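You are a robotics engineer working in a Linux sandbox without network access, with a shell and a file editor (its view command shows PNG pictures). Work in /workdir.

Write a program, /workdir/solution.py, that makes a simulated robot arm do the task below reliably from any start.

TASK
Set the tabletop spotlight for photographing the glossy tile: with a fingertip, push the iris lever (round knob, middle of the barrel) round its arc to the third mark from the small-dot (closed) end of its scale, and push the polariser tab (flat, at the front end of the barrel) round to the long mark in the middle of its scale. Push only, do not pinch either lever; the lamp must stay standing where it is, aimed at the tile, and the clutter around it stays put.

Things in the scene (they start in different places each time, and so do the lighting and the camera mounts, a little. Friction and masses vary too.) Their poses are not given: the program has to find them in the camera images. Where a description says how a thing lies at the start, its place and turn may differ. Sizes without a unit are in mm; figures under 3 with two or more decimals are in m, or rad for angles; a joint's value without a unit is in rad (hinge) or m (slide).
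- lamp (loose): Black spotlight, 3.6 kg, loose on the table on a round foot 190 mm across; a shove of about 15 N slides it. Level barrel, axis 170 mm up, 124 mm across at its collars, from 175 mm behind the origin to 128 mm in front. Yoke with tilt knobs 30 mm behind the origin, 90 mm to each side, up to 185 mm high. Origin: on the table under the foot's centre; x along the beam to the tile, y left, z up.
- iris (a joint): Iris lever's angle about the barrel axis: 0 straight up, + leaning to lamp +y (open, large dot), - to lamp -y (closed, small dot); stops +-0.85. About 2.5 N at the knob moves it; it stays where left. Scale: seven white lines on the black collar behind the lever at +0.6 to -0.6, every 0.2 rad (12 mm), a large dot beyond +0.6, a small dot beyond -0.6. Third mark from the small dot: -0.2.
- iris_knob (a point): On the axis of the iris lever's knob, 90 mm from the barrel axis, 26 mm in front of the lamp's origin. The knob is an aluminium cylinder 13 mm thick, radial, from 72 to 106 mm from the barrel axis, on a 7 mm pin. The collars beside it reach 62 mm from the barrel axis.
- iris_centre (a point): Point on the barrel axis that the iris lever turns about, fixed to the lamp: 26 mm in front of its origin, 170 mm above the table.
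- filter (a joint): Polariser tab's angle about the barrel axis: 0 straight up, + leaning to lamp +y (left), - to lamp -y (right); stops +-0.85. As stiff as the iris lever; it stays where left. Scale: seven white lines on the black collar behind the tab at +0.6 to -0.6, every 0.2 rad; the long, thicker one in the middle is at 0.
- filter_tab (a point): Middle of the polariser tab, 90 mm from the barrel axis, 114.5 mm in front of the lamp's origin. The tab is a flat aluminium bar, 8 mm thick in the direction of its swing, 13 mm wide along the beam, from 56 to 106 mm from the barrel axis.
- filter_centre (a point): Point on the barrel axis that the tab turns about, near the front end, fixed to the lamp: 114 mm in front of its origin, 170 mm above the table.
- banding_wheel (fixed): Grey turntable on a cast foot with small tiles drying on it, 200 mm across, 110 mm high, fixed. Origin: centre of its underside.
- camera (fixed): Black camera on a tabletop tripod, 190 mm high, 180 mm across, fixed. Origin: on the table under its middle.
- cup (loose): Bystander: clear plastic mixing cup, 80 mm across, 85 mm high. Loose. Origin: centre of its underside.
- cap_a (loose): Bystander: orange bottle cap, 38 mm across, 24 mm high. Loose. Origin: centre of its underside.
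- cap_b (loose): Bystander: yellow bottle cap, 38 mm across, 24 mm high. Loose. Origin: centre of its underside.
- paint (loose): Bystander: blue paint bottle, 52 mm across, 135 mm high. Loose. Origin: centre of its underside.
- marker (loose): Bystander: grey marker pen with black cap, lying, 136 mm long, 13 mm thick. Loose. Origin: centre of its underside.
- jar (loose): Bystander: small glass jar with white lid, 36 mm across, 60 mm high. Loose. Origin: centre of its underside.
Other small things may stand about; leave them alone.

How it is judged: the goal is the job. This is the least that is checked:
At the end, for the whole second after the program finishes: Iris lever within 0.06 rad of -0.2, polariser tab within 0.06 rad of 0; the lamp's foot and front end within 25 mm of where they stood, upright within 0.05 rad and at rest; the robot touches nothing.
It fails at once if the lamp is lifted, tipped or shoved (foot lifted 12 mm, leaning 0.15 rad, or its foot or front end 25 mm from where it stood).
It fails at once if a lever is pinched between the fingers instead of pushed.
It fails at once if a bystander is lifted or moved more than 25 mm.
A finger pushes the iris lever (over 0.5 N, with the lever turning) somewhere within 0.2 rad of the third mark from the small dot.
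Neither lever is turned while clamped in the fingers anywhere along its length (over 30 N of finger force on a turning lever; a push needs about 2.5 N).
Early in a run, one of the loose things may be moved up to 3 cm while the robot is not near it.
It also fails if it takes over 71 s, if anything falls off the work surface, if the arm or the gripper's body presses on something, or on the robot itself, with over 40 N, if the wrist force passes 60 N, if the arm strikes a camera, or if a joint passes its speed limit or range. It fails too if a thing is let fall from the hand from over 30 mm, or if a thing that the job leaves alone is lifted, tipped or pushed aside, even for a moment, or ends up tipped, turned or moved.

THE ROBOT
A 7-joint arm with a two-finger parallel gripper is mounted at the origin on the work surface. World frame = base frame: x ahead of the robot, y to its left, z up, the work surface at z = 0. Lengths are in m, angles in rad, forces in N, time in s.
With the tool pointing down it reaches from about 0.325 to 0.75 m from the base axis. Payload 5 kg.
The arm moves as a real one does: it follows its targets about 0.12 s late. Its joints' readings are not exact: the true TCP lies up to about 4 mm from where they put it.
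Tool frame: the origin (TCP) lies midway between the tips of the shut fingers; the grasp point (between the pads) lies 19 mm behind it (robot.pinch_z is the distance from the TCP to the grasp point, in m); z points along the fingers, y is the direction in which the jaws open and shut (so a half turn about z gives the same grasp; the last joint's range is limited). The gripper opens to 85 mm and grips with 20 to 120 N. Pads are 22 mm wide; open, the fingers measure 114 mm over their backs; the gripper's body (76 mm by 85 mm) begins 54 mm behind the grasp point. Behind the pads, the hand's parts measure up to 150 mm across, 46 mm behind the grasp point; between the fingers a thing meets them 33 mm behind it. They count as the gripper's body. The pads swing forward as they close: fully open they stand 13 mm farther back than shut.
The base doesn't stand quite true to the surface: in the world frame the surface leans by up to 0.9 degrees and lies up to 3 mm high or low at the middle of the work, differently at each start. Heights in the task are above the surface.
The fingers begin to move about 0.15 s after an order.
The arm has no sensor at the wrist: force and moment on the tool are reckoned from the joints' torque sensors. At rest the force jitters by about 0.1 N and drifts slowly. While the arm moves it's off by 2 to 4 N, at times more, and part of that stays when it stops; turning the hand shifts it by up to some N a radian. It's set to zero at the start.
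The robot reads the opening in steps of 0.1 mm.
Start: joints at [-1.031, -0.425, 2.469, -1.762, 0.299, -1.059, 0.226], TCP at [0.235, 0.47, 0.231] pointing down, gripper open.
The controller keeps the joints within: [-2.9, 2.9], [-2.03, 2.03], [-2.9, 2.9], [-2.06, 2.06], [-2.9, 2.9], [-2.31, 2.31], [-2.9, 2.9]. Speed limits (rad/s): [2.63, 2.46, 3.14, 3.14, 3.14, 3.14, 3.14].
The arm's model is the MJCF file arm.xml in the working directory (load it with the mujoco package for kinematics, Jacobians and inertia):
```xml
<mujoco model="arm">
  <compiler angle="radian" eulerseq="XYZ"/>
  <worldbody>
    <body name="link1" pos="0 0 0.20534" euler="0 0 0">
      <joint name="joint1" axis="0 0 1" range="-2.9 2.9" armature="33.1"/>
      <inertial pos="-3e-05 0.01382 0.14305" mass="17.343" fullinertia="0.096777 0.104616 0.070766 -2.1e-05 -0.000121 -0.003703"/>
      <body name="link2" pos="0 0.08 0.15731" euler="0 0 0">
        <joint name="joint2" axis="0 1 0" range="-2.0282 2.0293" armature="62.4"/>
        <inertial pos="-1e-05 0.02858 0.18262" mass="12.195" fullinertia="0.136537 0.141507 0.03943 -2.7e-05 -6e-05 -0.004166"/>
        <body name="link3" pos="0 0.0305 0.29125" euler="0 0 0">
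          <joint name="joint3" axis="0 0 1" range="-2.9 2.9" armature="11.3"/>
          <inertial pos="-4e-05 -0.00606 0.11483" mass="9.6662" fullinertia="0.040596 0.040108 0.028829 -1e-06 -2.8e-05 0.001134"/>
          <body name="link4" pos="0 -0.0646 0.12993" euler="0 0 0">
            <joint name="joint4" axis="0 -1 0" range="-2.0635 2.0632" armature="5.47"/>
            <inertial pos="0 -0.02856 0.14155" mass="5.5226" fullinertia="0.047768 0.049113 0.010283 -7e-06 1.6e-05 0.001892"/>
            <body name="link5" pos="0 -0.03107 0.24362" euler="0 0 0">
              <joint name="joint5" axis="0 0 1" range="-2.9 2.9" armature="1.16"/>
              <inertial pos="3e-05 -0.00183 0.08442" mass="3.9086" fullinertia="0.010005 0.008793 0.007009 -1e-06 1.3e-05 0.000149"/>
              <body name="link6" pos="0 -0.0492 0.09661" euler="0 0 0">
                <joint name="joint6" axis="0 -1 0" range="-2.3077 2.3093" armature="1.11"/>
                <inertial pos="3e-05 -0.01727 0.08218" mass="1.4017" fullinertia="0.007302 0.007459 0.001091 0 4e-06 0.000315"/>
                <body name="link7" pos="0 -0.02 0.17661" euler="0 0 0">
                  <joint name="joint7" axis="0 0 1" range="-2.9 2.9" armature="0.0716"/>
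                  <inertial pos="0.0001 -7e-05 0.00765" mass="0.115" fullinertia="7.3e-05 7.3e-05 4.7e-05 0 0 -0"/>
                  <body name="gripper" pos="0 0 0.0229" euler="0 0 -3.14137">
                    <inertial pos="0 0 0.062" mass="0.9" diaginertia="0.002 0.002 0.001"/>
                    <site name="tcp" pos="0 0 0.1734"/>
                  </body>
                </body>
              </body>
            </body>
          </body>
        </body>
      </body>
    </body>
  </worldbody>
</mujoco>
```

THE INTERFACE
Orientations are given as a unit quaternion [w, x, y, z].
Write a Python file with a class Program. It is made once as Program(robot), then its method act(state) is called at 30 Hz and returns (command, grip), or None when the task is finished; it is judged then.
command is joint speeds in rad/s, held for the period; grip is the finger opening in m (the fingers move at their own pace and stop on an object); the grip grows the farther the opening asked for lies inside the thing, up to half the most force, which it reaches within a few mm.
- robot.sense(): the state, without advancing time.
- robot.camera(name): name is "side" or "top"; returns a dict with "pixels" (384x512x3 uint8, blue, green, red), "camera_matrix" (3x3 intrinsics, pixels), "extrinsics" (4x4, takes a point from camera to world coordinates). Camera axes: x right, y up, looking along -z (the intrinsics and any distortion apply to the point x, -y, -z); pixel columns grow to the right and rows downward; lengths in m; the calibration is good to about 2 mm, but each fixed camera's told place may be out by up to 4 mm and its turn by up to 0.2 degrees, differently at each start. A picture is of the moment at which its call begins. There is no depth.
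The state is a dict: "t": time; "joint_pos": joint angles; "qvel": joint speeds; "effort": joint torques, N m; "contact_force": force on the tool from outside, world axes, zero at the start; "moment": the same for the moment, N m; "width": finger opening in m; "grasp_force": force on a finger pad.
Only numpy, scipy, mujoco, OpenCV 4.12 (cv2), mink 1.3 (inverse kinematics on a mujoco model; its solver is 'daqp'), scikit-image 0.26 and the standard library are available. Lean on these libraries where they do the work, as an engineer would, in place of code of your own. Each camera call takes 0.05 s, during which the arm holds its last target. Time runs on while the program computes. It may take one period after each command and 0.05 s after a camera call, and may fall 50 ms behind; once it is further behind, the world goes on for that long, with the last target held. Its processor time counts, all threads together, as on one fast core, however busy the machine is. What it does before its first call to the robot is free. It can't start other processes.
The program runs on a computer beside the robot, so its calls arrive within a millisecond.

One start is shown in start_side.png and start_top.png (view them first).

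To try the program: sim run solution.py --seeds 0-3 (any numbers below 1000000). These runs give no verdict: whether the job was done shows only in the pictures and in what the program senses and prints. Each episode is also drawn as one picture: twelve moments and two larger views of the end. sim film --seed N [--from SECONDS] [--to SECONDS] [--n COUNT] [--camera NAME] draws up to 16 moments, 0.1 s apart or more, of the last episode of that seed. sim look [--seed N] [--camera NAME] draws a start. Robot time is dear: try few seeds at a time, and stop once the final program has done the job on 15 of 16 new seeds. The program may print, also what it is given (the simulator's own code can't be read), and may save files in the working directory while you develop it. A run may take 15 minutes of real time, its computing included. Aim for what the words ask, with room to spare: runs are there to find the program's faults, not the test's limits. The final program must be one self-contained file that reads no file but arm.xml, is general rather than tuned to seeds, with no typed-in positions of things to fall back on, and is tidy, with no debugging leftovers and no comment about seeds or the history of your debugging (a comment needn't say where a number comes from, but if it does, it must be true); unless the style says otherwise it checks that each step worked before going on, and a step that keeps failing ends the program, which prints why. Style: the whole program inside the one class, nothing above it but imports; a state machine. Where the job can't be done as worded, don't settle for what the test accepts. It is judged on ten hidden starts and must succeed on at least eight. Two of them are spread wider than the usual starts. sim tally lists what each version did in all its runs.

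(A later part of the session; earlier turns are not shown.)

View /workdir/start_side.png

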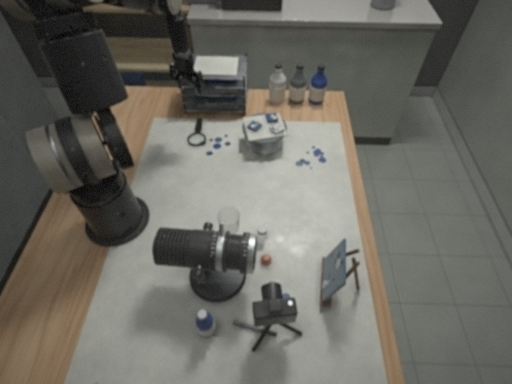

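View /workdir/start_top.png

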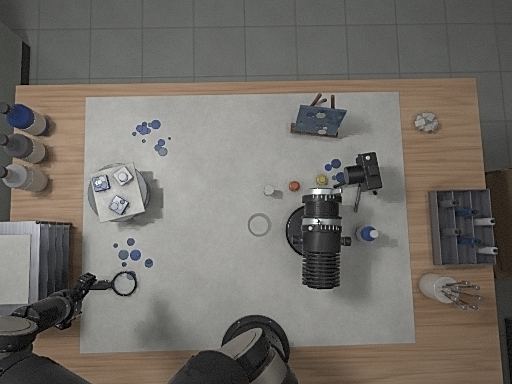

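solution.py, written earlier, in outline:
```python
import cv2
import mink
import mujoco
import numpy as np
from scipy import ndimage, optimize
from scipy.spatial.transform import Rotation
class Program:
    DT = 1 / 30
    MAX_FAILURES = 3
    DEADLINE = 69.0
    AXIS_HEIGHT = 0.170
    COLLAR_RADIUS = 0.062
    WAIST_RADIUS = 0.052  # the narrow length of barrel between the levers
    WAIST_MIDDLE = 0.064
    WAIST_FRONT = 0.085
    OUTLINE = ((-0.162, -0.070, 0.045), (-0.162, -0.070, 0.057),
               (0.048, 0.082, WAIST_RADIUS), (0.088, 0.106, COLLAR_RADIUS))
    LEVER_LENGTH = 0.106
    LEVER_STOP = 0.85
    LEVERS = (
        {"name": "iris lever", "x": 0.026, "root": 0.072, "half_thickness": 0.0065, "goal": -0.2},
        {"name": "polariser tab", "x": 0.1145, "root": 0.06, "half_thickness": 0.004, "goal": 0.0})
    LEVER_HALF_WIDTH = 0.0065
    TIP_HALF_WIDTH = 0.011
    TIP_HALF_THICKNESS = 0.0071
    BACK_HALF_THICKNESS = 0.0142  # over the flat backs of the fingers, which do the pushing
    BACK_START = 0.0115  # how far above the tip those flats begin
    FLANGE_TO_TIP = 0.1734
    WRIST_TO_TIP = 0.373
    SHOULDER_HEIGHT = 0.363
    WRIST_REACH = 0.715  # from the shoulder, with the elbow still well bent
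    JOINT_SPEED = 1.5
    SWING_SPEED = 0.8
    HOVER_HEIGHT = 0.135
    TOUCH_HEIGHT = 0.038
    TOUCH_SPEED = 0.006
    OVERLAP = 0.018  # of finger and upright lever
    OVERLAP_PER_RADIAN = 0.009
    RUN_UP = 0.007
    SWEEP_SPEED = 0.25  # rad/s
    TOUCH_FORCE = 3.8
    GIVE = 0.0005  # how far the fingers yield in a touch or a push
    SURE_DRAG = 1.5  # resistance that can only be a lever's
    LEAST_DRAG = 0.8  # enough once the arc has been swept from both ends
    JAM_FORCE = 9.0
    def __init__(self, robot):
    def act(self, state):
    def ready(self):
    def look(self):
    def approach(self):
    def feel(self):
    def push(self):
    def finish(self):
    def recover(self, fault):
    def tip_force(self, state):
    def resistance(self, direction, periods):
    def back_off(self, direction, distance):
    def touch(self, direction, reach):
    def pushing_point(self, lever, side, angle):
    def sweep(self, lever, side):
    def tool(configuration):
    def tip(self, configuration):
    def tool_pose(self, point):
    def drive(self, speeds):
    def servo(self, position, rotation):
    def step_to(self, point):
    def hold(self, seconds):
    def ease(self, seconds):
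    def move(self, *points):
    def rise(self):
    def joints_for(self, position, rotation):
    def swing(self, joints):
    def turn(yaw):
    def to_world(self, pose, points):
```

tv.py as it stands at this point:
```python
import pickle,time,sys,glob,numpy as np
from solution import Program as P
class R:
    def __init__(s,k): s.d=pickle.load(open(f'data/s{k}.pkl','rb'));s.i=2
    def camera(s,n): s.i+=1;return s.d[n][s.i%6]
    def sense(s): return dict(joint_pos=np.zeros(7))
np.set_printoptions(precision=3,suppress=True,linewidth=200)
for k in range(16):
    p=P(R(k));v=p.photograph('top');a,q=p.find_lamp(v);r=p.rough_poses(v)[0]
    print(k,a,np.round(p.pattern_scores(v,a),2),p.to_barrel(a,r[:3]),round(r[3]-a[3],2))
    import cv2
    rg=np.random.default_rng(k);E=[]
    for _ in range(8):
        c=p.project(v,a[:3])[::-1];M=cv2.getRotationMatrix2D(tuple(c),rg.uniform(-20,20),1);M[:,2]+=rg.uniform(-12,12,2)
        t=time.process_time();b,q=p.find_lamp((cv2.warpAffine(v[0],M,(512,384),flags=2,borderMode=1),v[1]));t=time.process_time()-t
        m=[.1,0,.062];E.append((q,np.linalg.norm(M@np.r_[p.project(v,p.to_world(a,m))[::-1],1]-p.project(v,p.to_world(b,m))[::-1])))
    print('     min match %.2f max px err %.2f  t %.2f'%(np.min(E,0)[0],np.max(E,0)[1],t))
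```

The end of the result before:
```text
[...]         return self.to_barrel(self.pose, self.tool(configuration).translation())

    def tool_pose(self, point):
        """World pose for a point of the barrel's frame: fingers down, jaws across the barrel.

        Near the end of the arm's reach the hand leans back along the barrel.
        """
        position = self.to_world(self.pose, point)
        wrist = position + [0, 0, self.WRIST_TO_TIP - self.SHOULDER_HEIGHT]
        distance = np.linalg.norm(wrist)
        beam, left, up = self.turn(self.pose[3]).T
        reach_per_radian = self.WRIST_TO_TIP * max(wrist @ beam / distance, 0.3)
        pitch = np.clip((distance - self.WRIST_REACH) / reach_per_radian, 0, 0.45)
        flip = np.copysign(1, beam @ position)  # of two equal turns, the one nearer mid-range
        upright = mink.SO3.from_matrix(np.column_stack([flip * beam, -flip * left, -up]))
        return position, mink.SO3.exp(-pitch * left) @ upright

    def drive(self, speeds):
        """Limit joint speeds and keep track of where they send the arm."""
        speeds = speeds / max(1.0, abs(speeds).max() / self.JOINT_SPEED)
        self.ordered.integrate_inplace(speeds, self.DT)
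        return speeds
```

```bash
cd /workdir; sim run solution.py --seeds 100-115 | grep -v -e drawn -e printed; sim film --seed 100 --from 0 --to 80 --n 2 --camera top; sim look --seed 100 --camera top; python3 -c "
import cv2,glob,os
for f in sorted(glob.glob('pics/*'),key=os.path.getmtime)[-3:]: print(f,cv2.imread(f).shape)"
```

```text
seed 100: ran (59.72 s, 0.62 s of it while the program computed)
  peaks (forces smoothed over 0.04 s; joint_speed as a share of its limit): {'wrist_N': 7.77, 'joint_speed': 0.33}
    Pushed the iris lever to its mark against 2.7 N.
    Pushed the polariser tab to its mark against 2.4 N.
    Both levers are set and the lamp has not moved.
seed 101: ran (45.35 s, 0.68 s of it while the program computed)
  peaks (forces smoothed over 0.04 s; joint_speed as a share of its limit): {'wrist_N': 7.03, 'joint_speed': 0.33}
    Pushed the iris lever to its mark against 2.3 N.
    Pushed the polariser tab to its mark against 2.4 N.
    Both levers are set and the lamp has not moved.
seed 102: ran (52.41 s, 0.57 s of it while the program computed)
  peaks (forces smoothed over 0.04 s; joint_speed as a share of its limit): {'wrist_N': 7.53, 'joint_speed': 0.33}
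    Pushed the iris lever to its mark against 3.0 N.
    Pushed the polariser tab to its mark against 2.6 N.
    Both levers are set and the lamp has not moved.
seed 103: ran (46.57 s, 0.63 s of it while the program computed)
  peaks (forces smoothed over 0.04 s; joint_speed as a share of its limit): {'wrist_N': 5.57, 'joint_speed': 0.33}
    Pushed the iris lever to its mark against 3.6 N.
    Pushed the polariser tab to its mark against 2.3 N.
    Both levers are set and the lamp has not moved.
seed 104: ran (46.23 s, 0.62 s of it while the program computed)
  peaks (forces smoothed over 0.04 s; joint_speed as a share of its limit): {'wrist_N': 7.66, 'joint_speed': 0.33}
    Pushed the iris lever to its mark against 2.5 N.
    Pushed the polariser tab to its mark against 2.1 N.
    Both levers are set and the lamp has not moved.
seed 105: ran (43.72 s, 0.62 s of it while the program computed)
  peaks (forces smoothed over 0.04 s; joint_speed as a share of its limit): {'wrist_N': 7.12, 'joint_speed': 0.33}
    Pushed the iris lever to its mark against 2.1 N.
    Pushed the polariser tab to its mark against 2.3 N.
    Both levers are set and the lamp has not moved.
seed 106: ran (52.22 s, 0.68 s of it while the program computed)
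  peaks (forces smoothed over 0.04 s; joint_speed as a share of its limit): {'wrist_N': 6.58, 'joint_speed': 0.33}
    Pushed the iris lever to its mark against 2.7 N.
    Pushed the polariser tab to its mark against 2.8 N.
    Both levers are set and the lamp has not moved.
seed 107: ran (52.42 s, 0.65 s of it while the program computed)
  peaks (forces smoothed over 0.04 s; joint_speed as a share of its limit): {'wrist_N': 8.32, 'joint_speed': 0.33}
    Pushed the iris lever to its mark against 2.0 N.
    Pushed the polariser tab to its mark against 2.1 N.
    Both levers are set and the lamp has not moved.
seed 108: ran (44.14 s, 0.64 s of it while the program computed)
  peaks (forces smoothed over 0.04 s; joint_speed as a share of its limit): {'wrist_N': 7.86, 'joint_speed': 0.33}
    Pushed the iris lever to its mark against 2.8 N.
    Pushed the polariser tab to its mark against 2.7 N.
    Both levers are set and the lamp has not moved.
seed 109: ran (45.09 s, 0.62 s of it while the program computed)
  peaks (forces smoothed over 0.04 s; joint_speed as a share of its limit): {'wrist_N': 8.47, 'joint_speed': 0.33}
    Pushed the iris lever to its mark against 3.1 N.
    Pushed the polariser tab to its mark against 2.2 N.
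    Both levers are set and the lamp has not moved.
seed 110: ran (45.93 s, 0.69 s of it while the program computed)
  peaks (forces smoothed over 0.04 s; joint_speed as a share of its limit): {'wrist_N': 6.74, 'joint_speed': 0.33}
    Pushed the iris lever to its mark against 2.3 N.
    Pushed the polariser tab to its mark against 2.1 N.
    Both levers are set and the lamp has not moved.
seed 111: ran (44.82 s, 0.58 s of it while the program computed)
  peaks (forces smoothed over 0.04 s; joint_speed as a share of its limit): {'wrist_N': 6.54, 'joint_speed': 0.33}
    Pushed the iris lever to its mark against 2.4 N.
    Pushed the polariser tab to its mark against 2.2 N.
    Both levers are set and the lamp has not moved.
seed 112: ran (54.46 s, 0.62 s of it while the program computed)
  peaks (forces smoothed over 0.04 s; joint_speed as a share of its limit): {'wrist_N': 8.46, 'joint_speed': 0.34}
    Pushed the iris lever to its mark against 3.1 N.
    Pushed the polariser tab to its mark against 2.4 N.
    Both levers are set and the lamp has not moved.
seed 113: ran (51.19 s, 0.69 s of it while the program computed)
  peaks (forces smoothed over 0.04 s; joint_speed as a share of its limit): {'wrist_N': 5.61, 'joint_speed': 0.33}
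    Pushed the iris lever to its mark against 1.5 N.
    Pushed the polariser tab to its mark against 2.6 N.
    Both levers are set and the lamp has not moved.
seed 114: ran (45.62 s, 0.62 s of it while the program computed)
  peaks (forces smoothed over 0.04 s; joint_speed as a share of its limit): {'wrist_N': 7.54, 'joint_speed': 0.33}
    Pushed the iris lever to its mark against 2.3 N.
    Pushed the polariser tab to its mark against 2.3 N.
    Both levers are set and the lamp has not moved.
seed 115: ran (52.58 s, 0.62 s of it while the program computed)
  peaks (forces smoothed over 0.04 s; joint_speed as a share of its limit): {'wrist_N': 7.18, 'joint_speed': 0.33}
    Pushed the iris lever to its mark against 3.3 N.
    Pushed the polariser tab to its mark against 3.6 N.
    Both levers are set and the lamp has not moved.
16 run
picture: /workdir/pics/part_0_100.png
picture: /workdir/pics/look_9.png
pics/film_51_115.png (1125, 1200, 3)
pics/part_0_100.png (450, 1200, 3)
pics/look_9.png (384, 512, 3)
```

```bash
cd /workdir; for s in $(seq 101 115); do sim film --seed $s --from 0 --to 80 --n 2 --camera top >/dev/null; done
cat > fin.py <<'E'
import glob,cv2,pickle,numpy as np
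from solution import Program
p=Program.__new__(Program);p.skin_points,p.skin_shade=p.barrel_pattern()
D=[pickle.load(open(f'data/s{k}.pkl','rb'))['top'][0] for k in range(16)]
k=600/512;P=np.array([[k,0,(k-1)/2],[0,k,(k-1)/2],[0,0,1]])@D[0]['camera_matrix']@np.diag([1,-1,-1])@np.linalg.inv(np.mean([d['extrinsics'] for d in D],0))[:3]
T=[];U=[]
for s in range(100,116):
    I=cv2.imread(glob.glob(f'pics/part_*_{s}.png')[0]);A,B=I[:,:600],I[:,600:]
    v=(np.log(cv2.cvtColor(B,6)+30.).astype('f4'),P);a,q=p.find_lamp(v);a0,_=p.find_lamp((np.log(cv2.cvtColor(A,6)+30.).astype('f4'),P));print(s,a.round(2),round(q,2),((a-a0)*1e3).round(1))
    c=p.project(v,p.to_world(a,[.072,0,.09]))[::-1].astype(int)-30
    im=cv2.resize(B[c[1]:c[1]+60,c[0]:c[0]+60],None,fx=7,fy=7,interpolation=2)
    for l in p.LEVERS:
        for d,col in((0,(0,0,255)),(.06,(0,200,0)),(-.06,(0,200,0))):
            x=p.project(v,p.to_world(a,p.on_barrel(l['x'],.105,l['goal']+d)))[::-1];cv2.circle(im,tuple(((x-c+.5)*7).round().astype(int)),2,col,-1)
    cv2.putText(im,str(s),(5,15),0,.5,(0,0,255));T.append(im)
    g,h=cv2.cvtColor(A,6),cv2.cvtColor(B,6);U.append(np.dstack([g,g,h])[70:420,70:540])
for n,X in(('y',T),('z',U)):cv2.imwrite(n+'.png',np.vstack([np.hstack(X[i:i+4]) for i in range(0,16,4)]))
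E
python3 fin.py; sim tally
```

View /workdir/y.png

View /workdir/z.png

```text
100 [ 0.54  0.04  0.17 -0.38] 0.76 [-0.  -0.   0.   1.1]
101 [ 0.57 -0.05  0.17  0.08] 0.77 [-0.1 -0.1  0.   0.3]
102 [ 0.44 -0.    0.17  0.2 ] 0.64 [-0.  -0.   0.  -0.3]
103 [ 0.49 -0.08  0.17 -0.19] 0.82 [0.2 0.  0.  2.7]
104 [ 0.54  0.06  0.17 -0.34] 0.79 [-0.1 -0.2  0.  -1.2]
105 [0.53 0.11 0.17 0.  ] 0.7 [0.1 0.2 0.  2.7]
106 [ 0.56 -0.12  0.17  0.  ] 0.64 [-0.1 -0.1  0.   0.9]
107 [0.53 0.01 0.17 0.22] 0.7 [-0.2 -0.1  0.   2. ]
108 [ 0.53  0.02  0.17 -0.16] 0.78 [-0.1 -0.1  0.  -0.3]
109 [ 0.52  0.1   0.17 -0.17] 0.78 [ 0.1 -0.   0.   1. ]
110 [ 0.54 -0.02  0.17  0.01] 0.67 [-0.1 -0.   0.  -2.9]
111 [ 0.43 -0.06  0.17  0.38] 0.73 [ 0.1 -0.1  0.  -1.2]
112 [ 0.44  0.09  0.17 -0.43] 0.75 [-0.   0.   0.   0.1]
113 [ 0.43 -0.05  0.17  0.17] 0.74 [-0.4 -0.2  0.   1.3]
114 [ 0.54 -0.1   0.17  0.17] 0.71 [-0.1 -0.2  0.  -2.8]
115 [0.55 0.03 0.17 0.31] 0.79 [ 0.4  0.   0.  -0.7]
version 1, grab.py: 16 runs, on seeds 0-15; peak wrist force 0 N, highest fall 0 mm, largest shift of a thing to be left alone 0 mm
version 2, exp.py: 1 runs, on seeds 2; peak wrist force 25 N, highest fall 0 mm, largest shift of a thing to be left alone 0 mm
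version 3, dev.py: 4 runs, on seeds 0-3; peak wrist force 61 N, highest fall 0 mm, largest shift of a thing to be left alone 1 mm
version 4, e2.py: 1 runs, on seeds 3; peak wrist force 8 N, highest fall 0 mm, largest shift of a thing to be left alone 0 mm
version 5, dev.py: 4 runs, on seeds 0-3; peak wrist force 9 N, highest fall 0 mm, largest shift of a thing to be left alone 2 mm
version 6, dev.py: 8 runs, on seeds 1,3-9; peak wrist force 8 N, highest fall 0 mm, largest shift of a thing to be left alone 1 mm
version 7, dev2.py: 1 runs, on seeds 13; peak wrist force 7 N, highest fall 0 mm, largest shift of a thing to be left alone 0 mm
version 8, solution.py as it stands: 16 runs, on seeds 100-115; peak wrist force 8 N, highest fall 0 mm, largest shift of a thing to be left alone 0 mm
```

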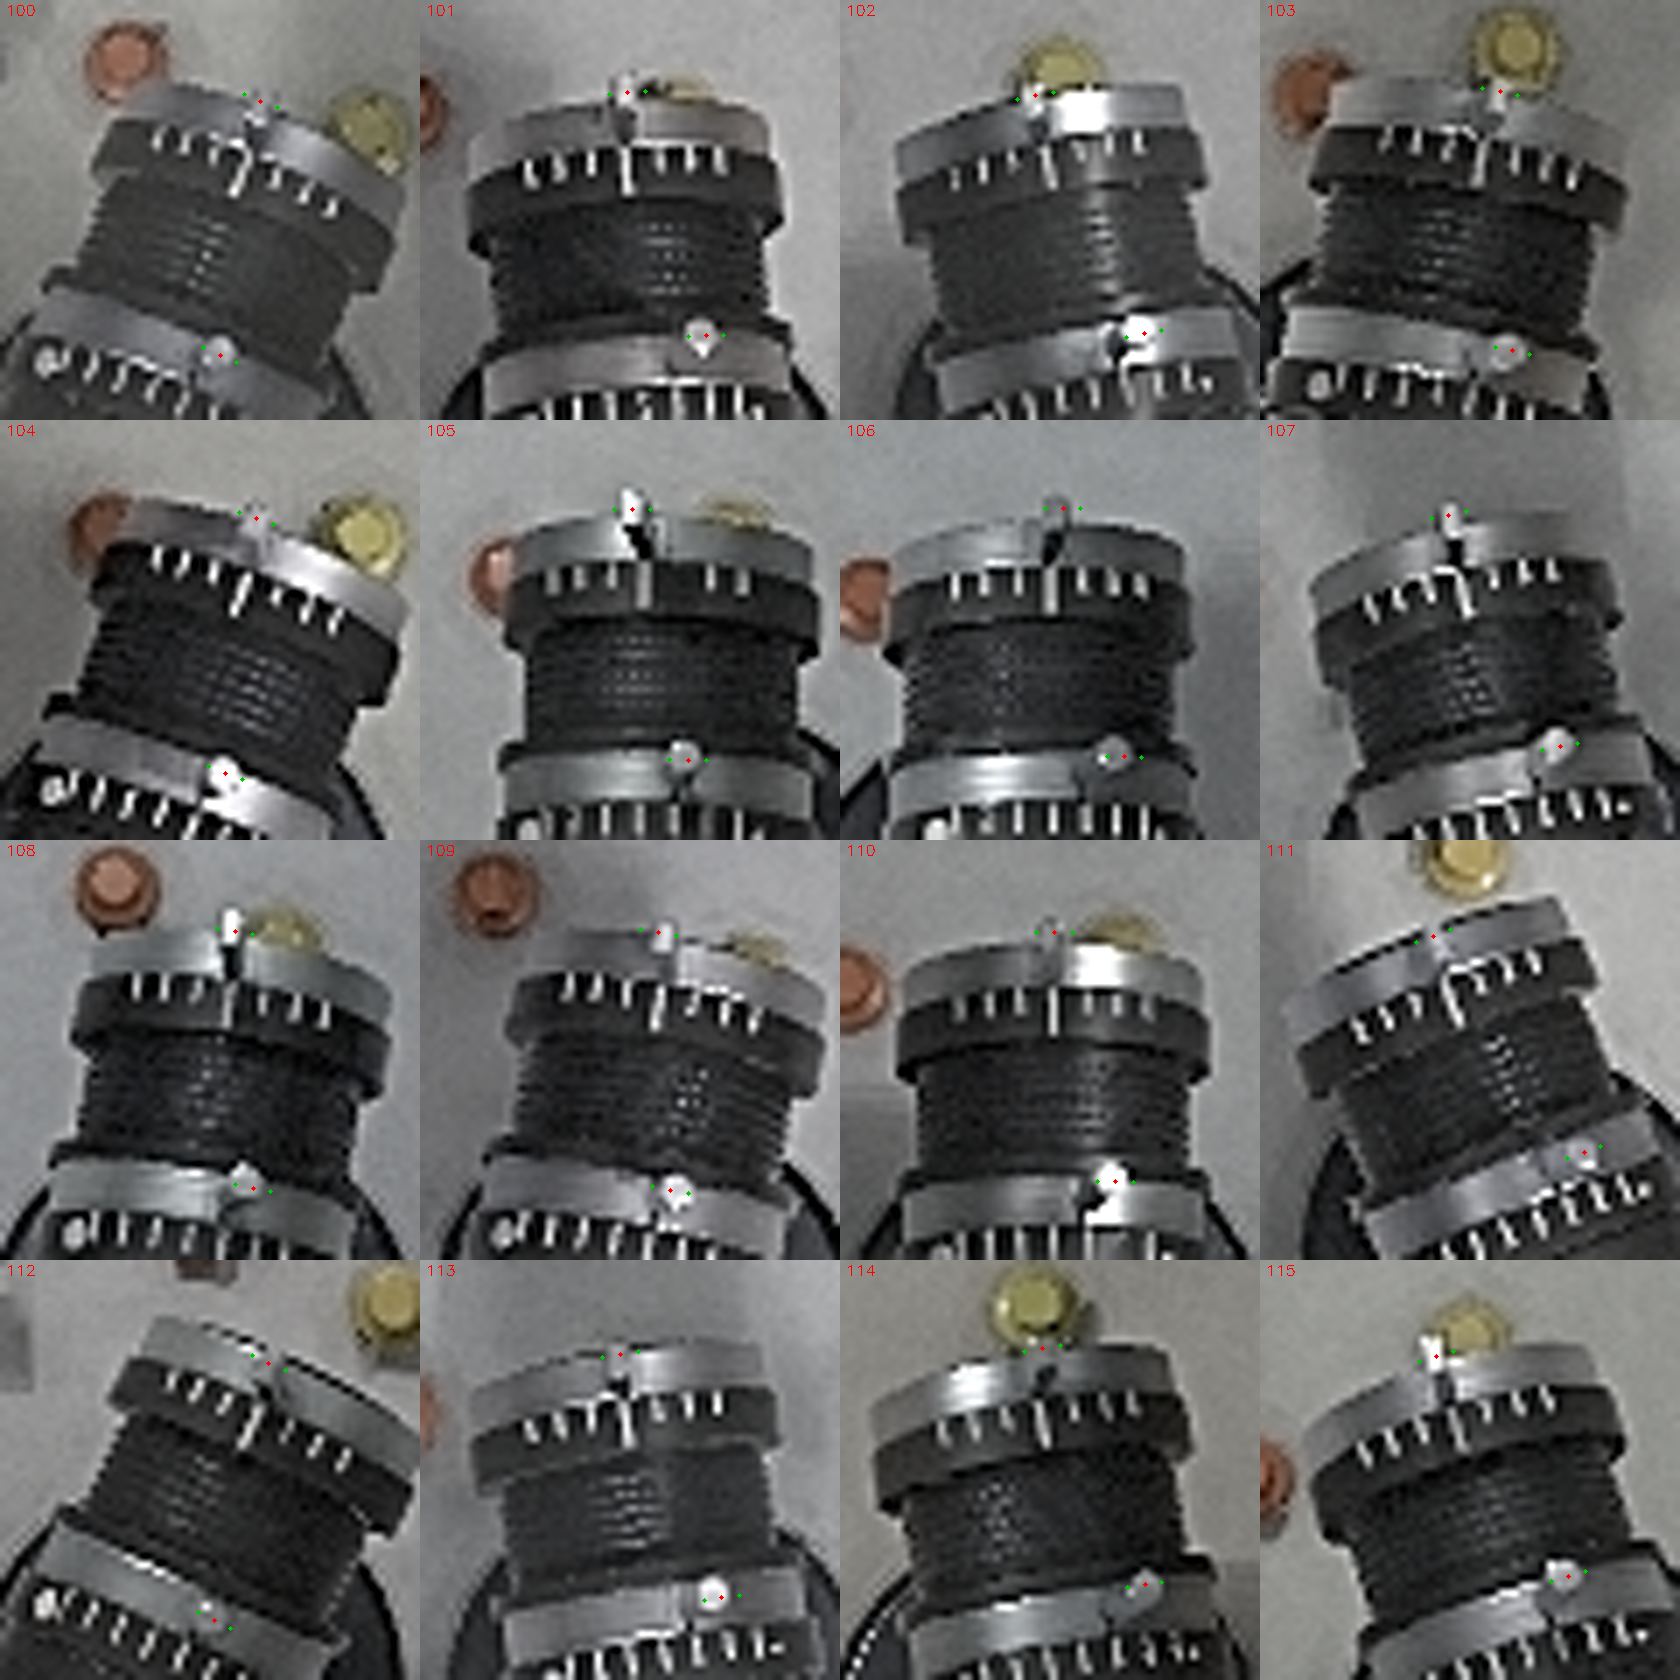

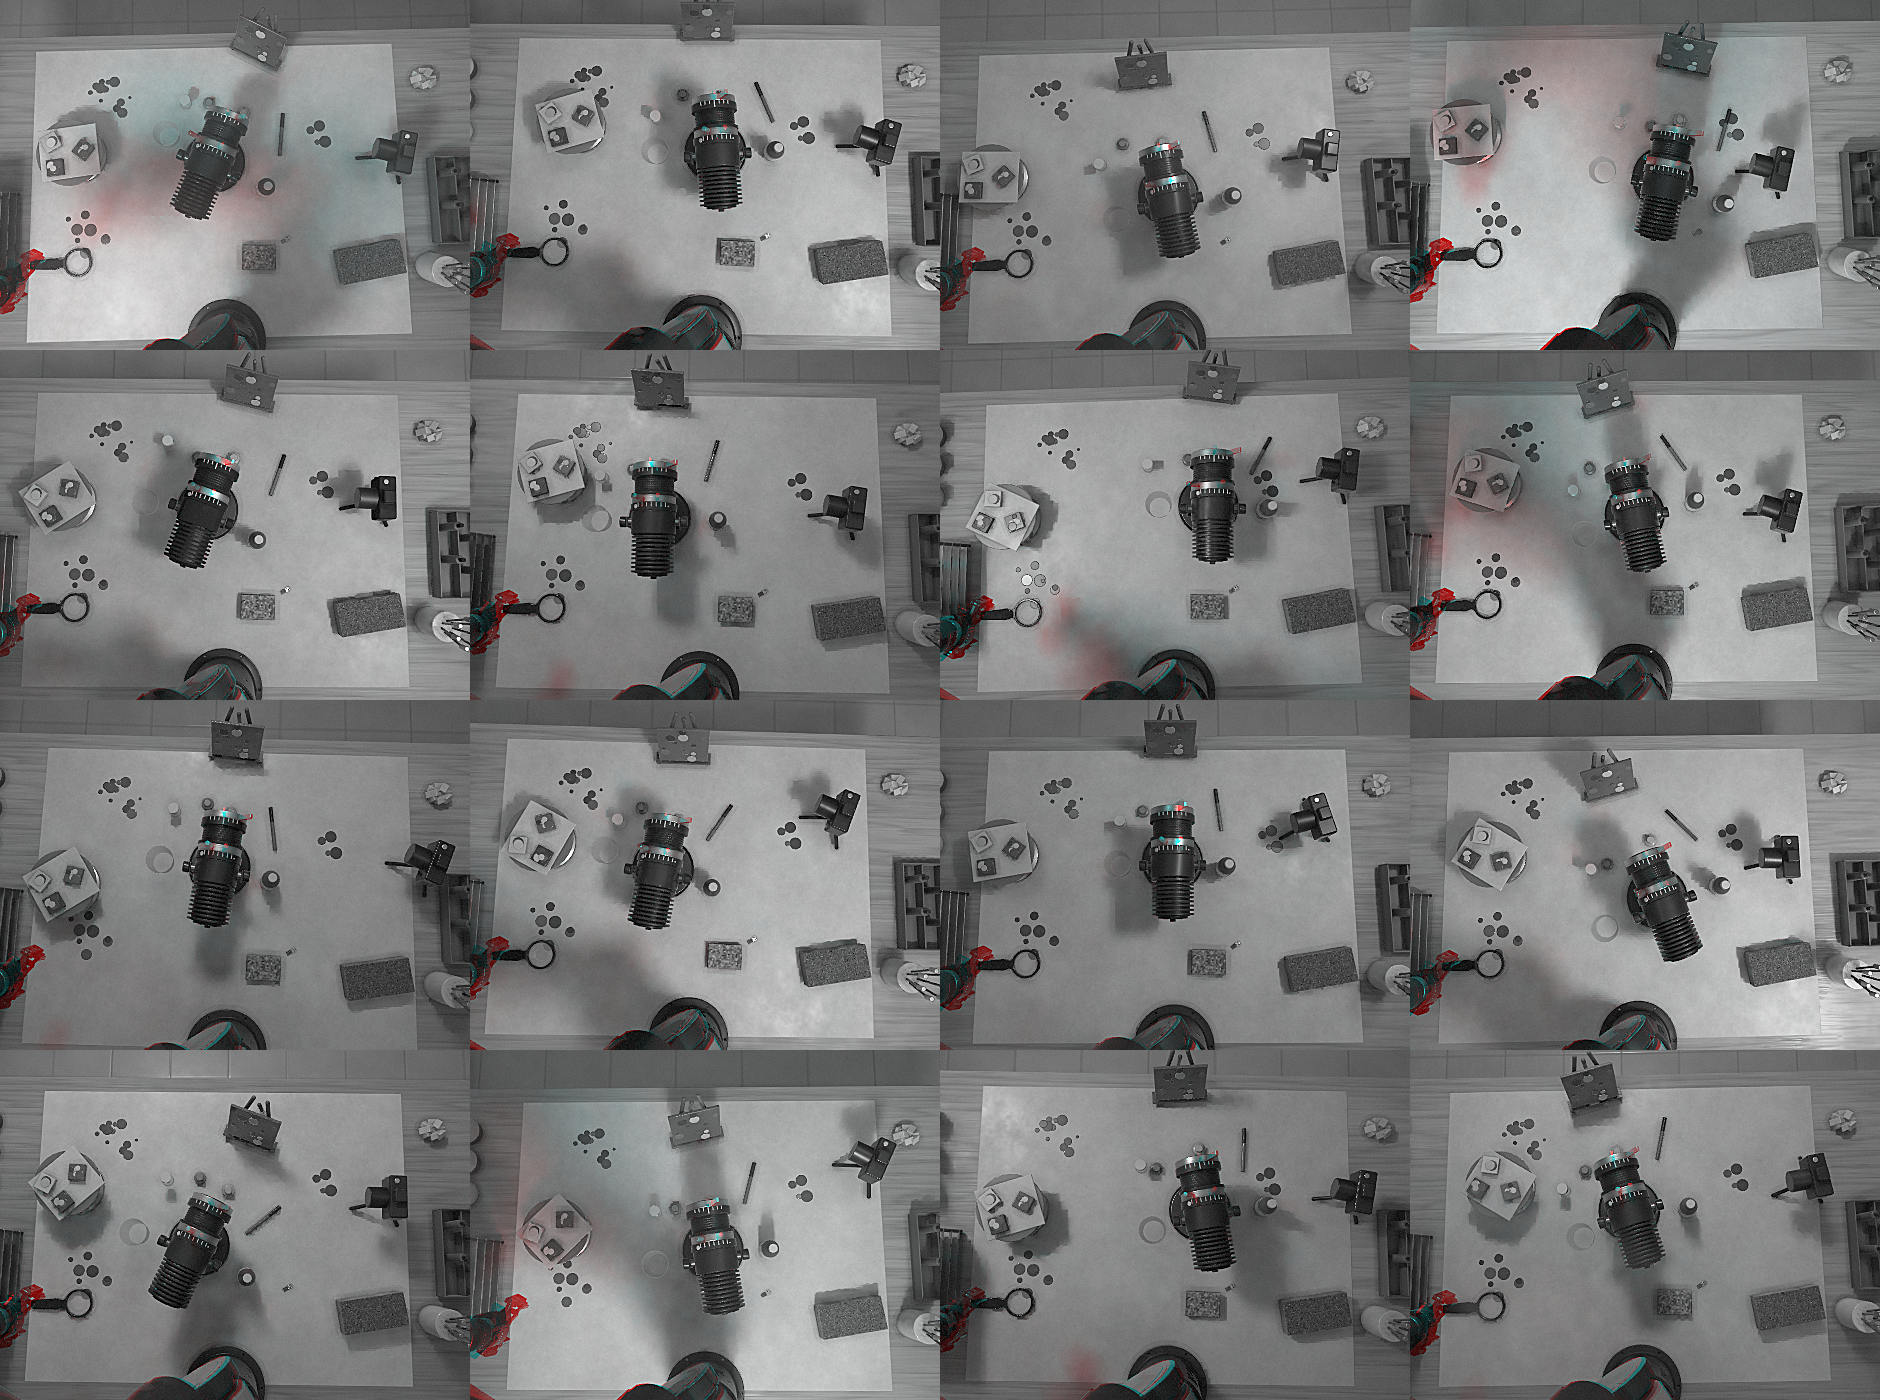

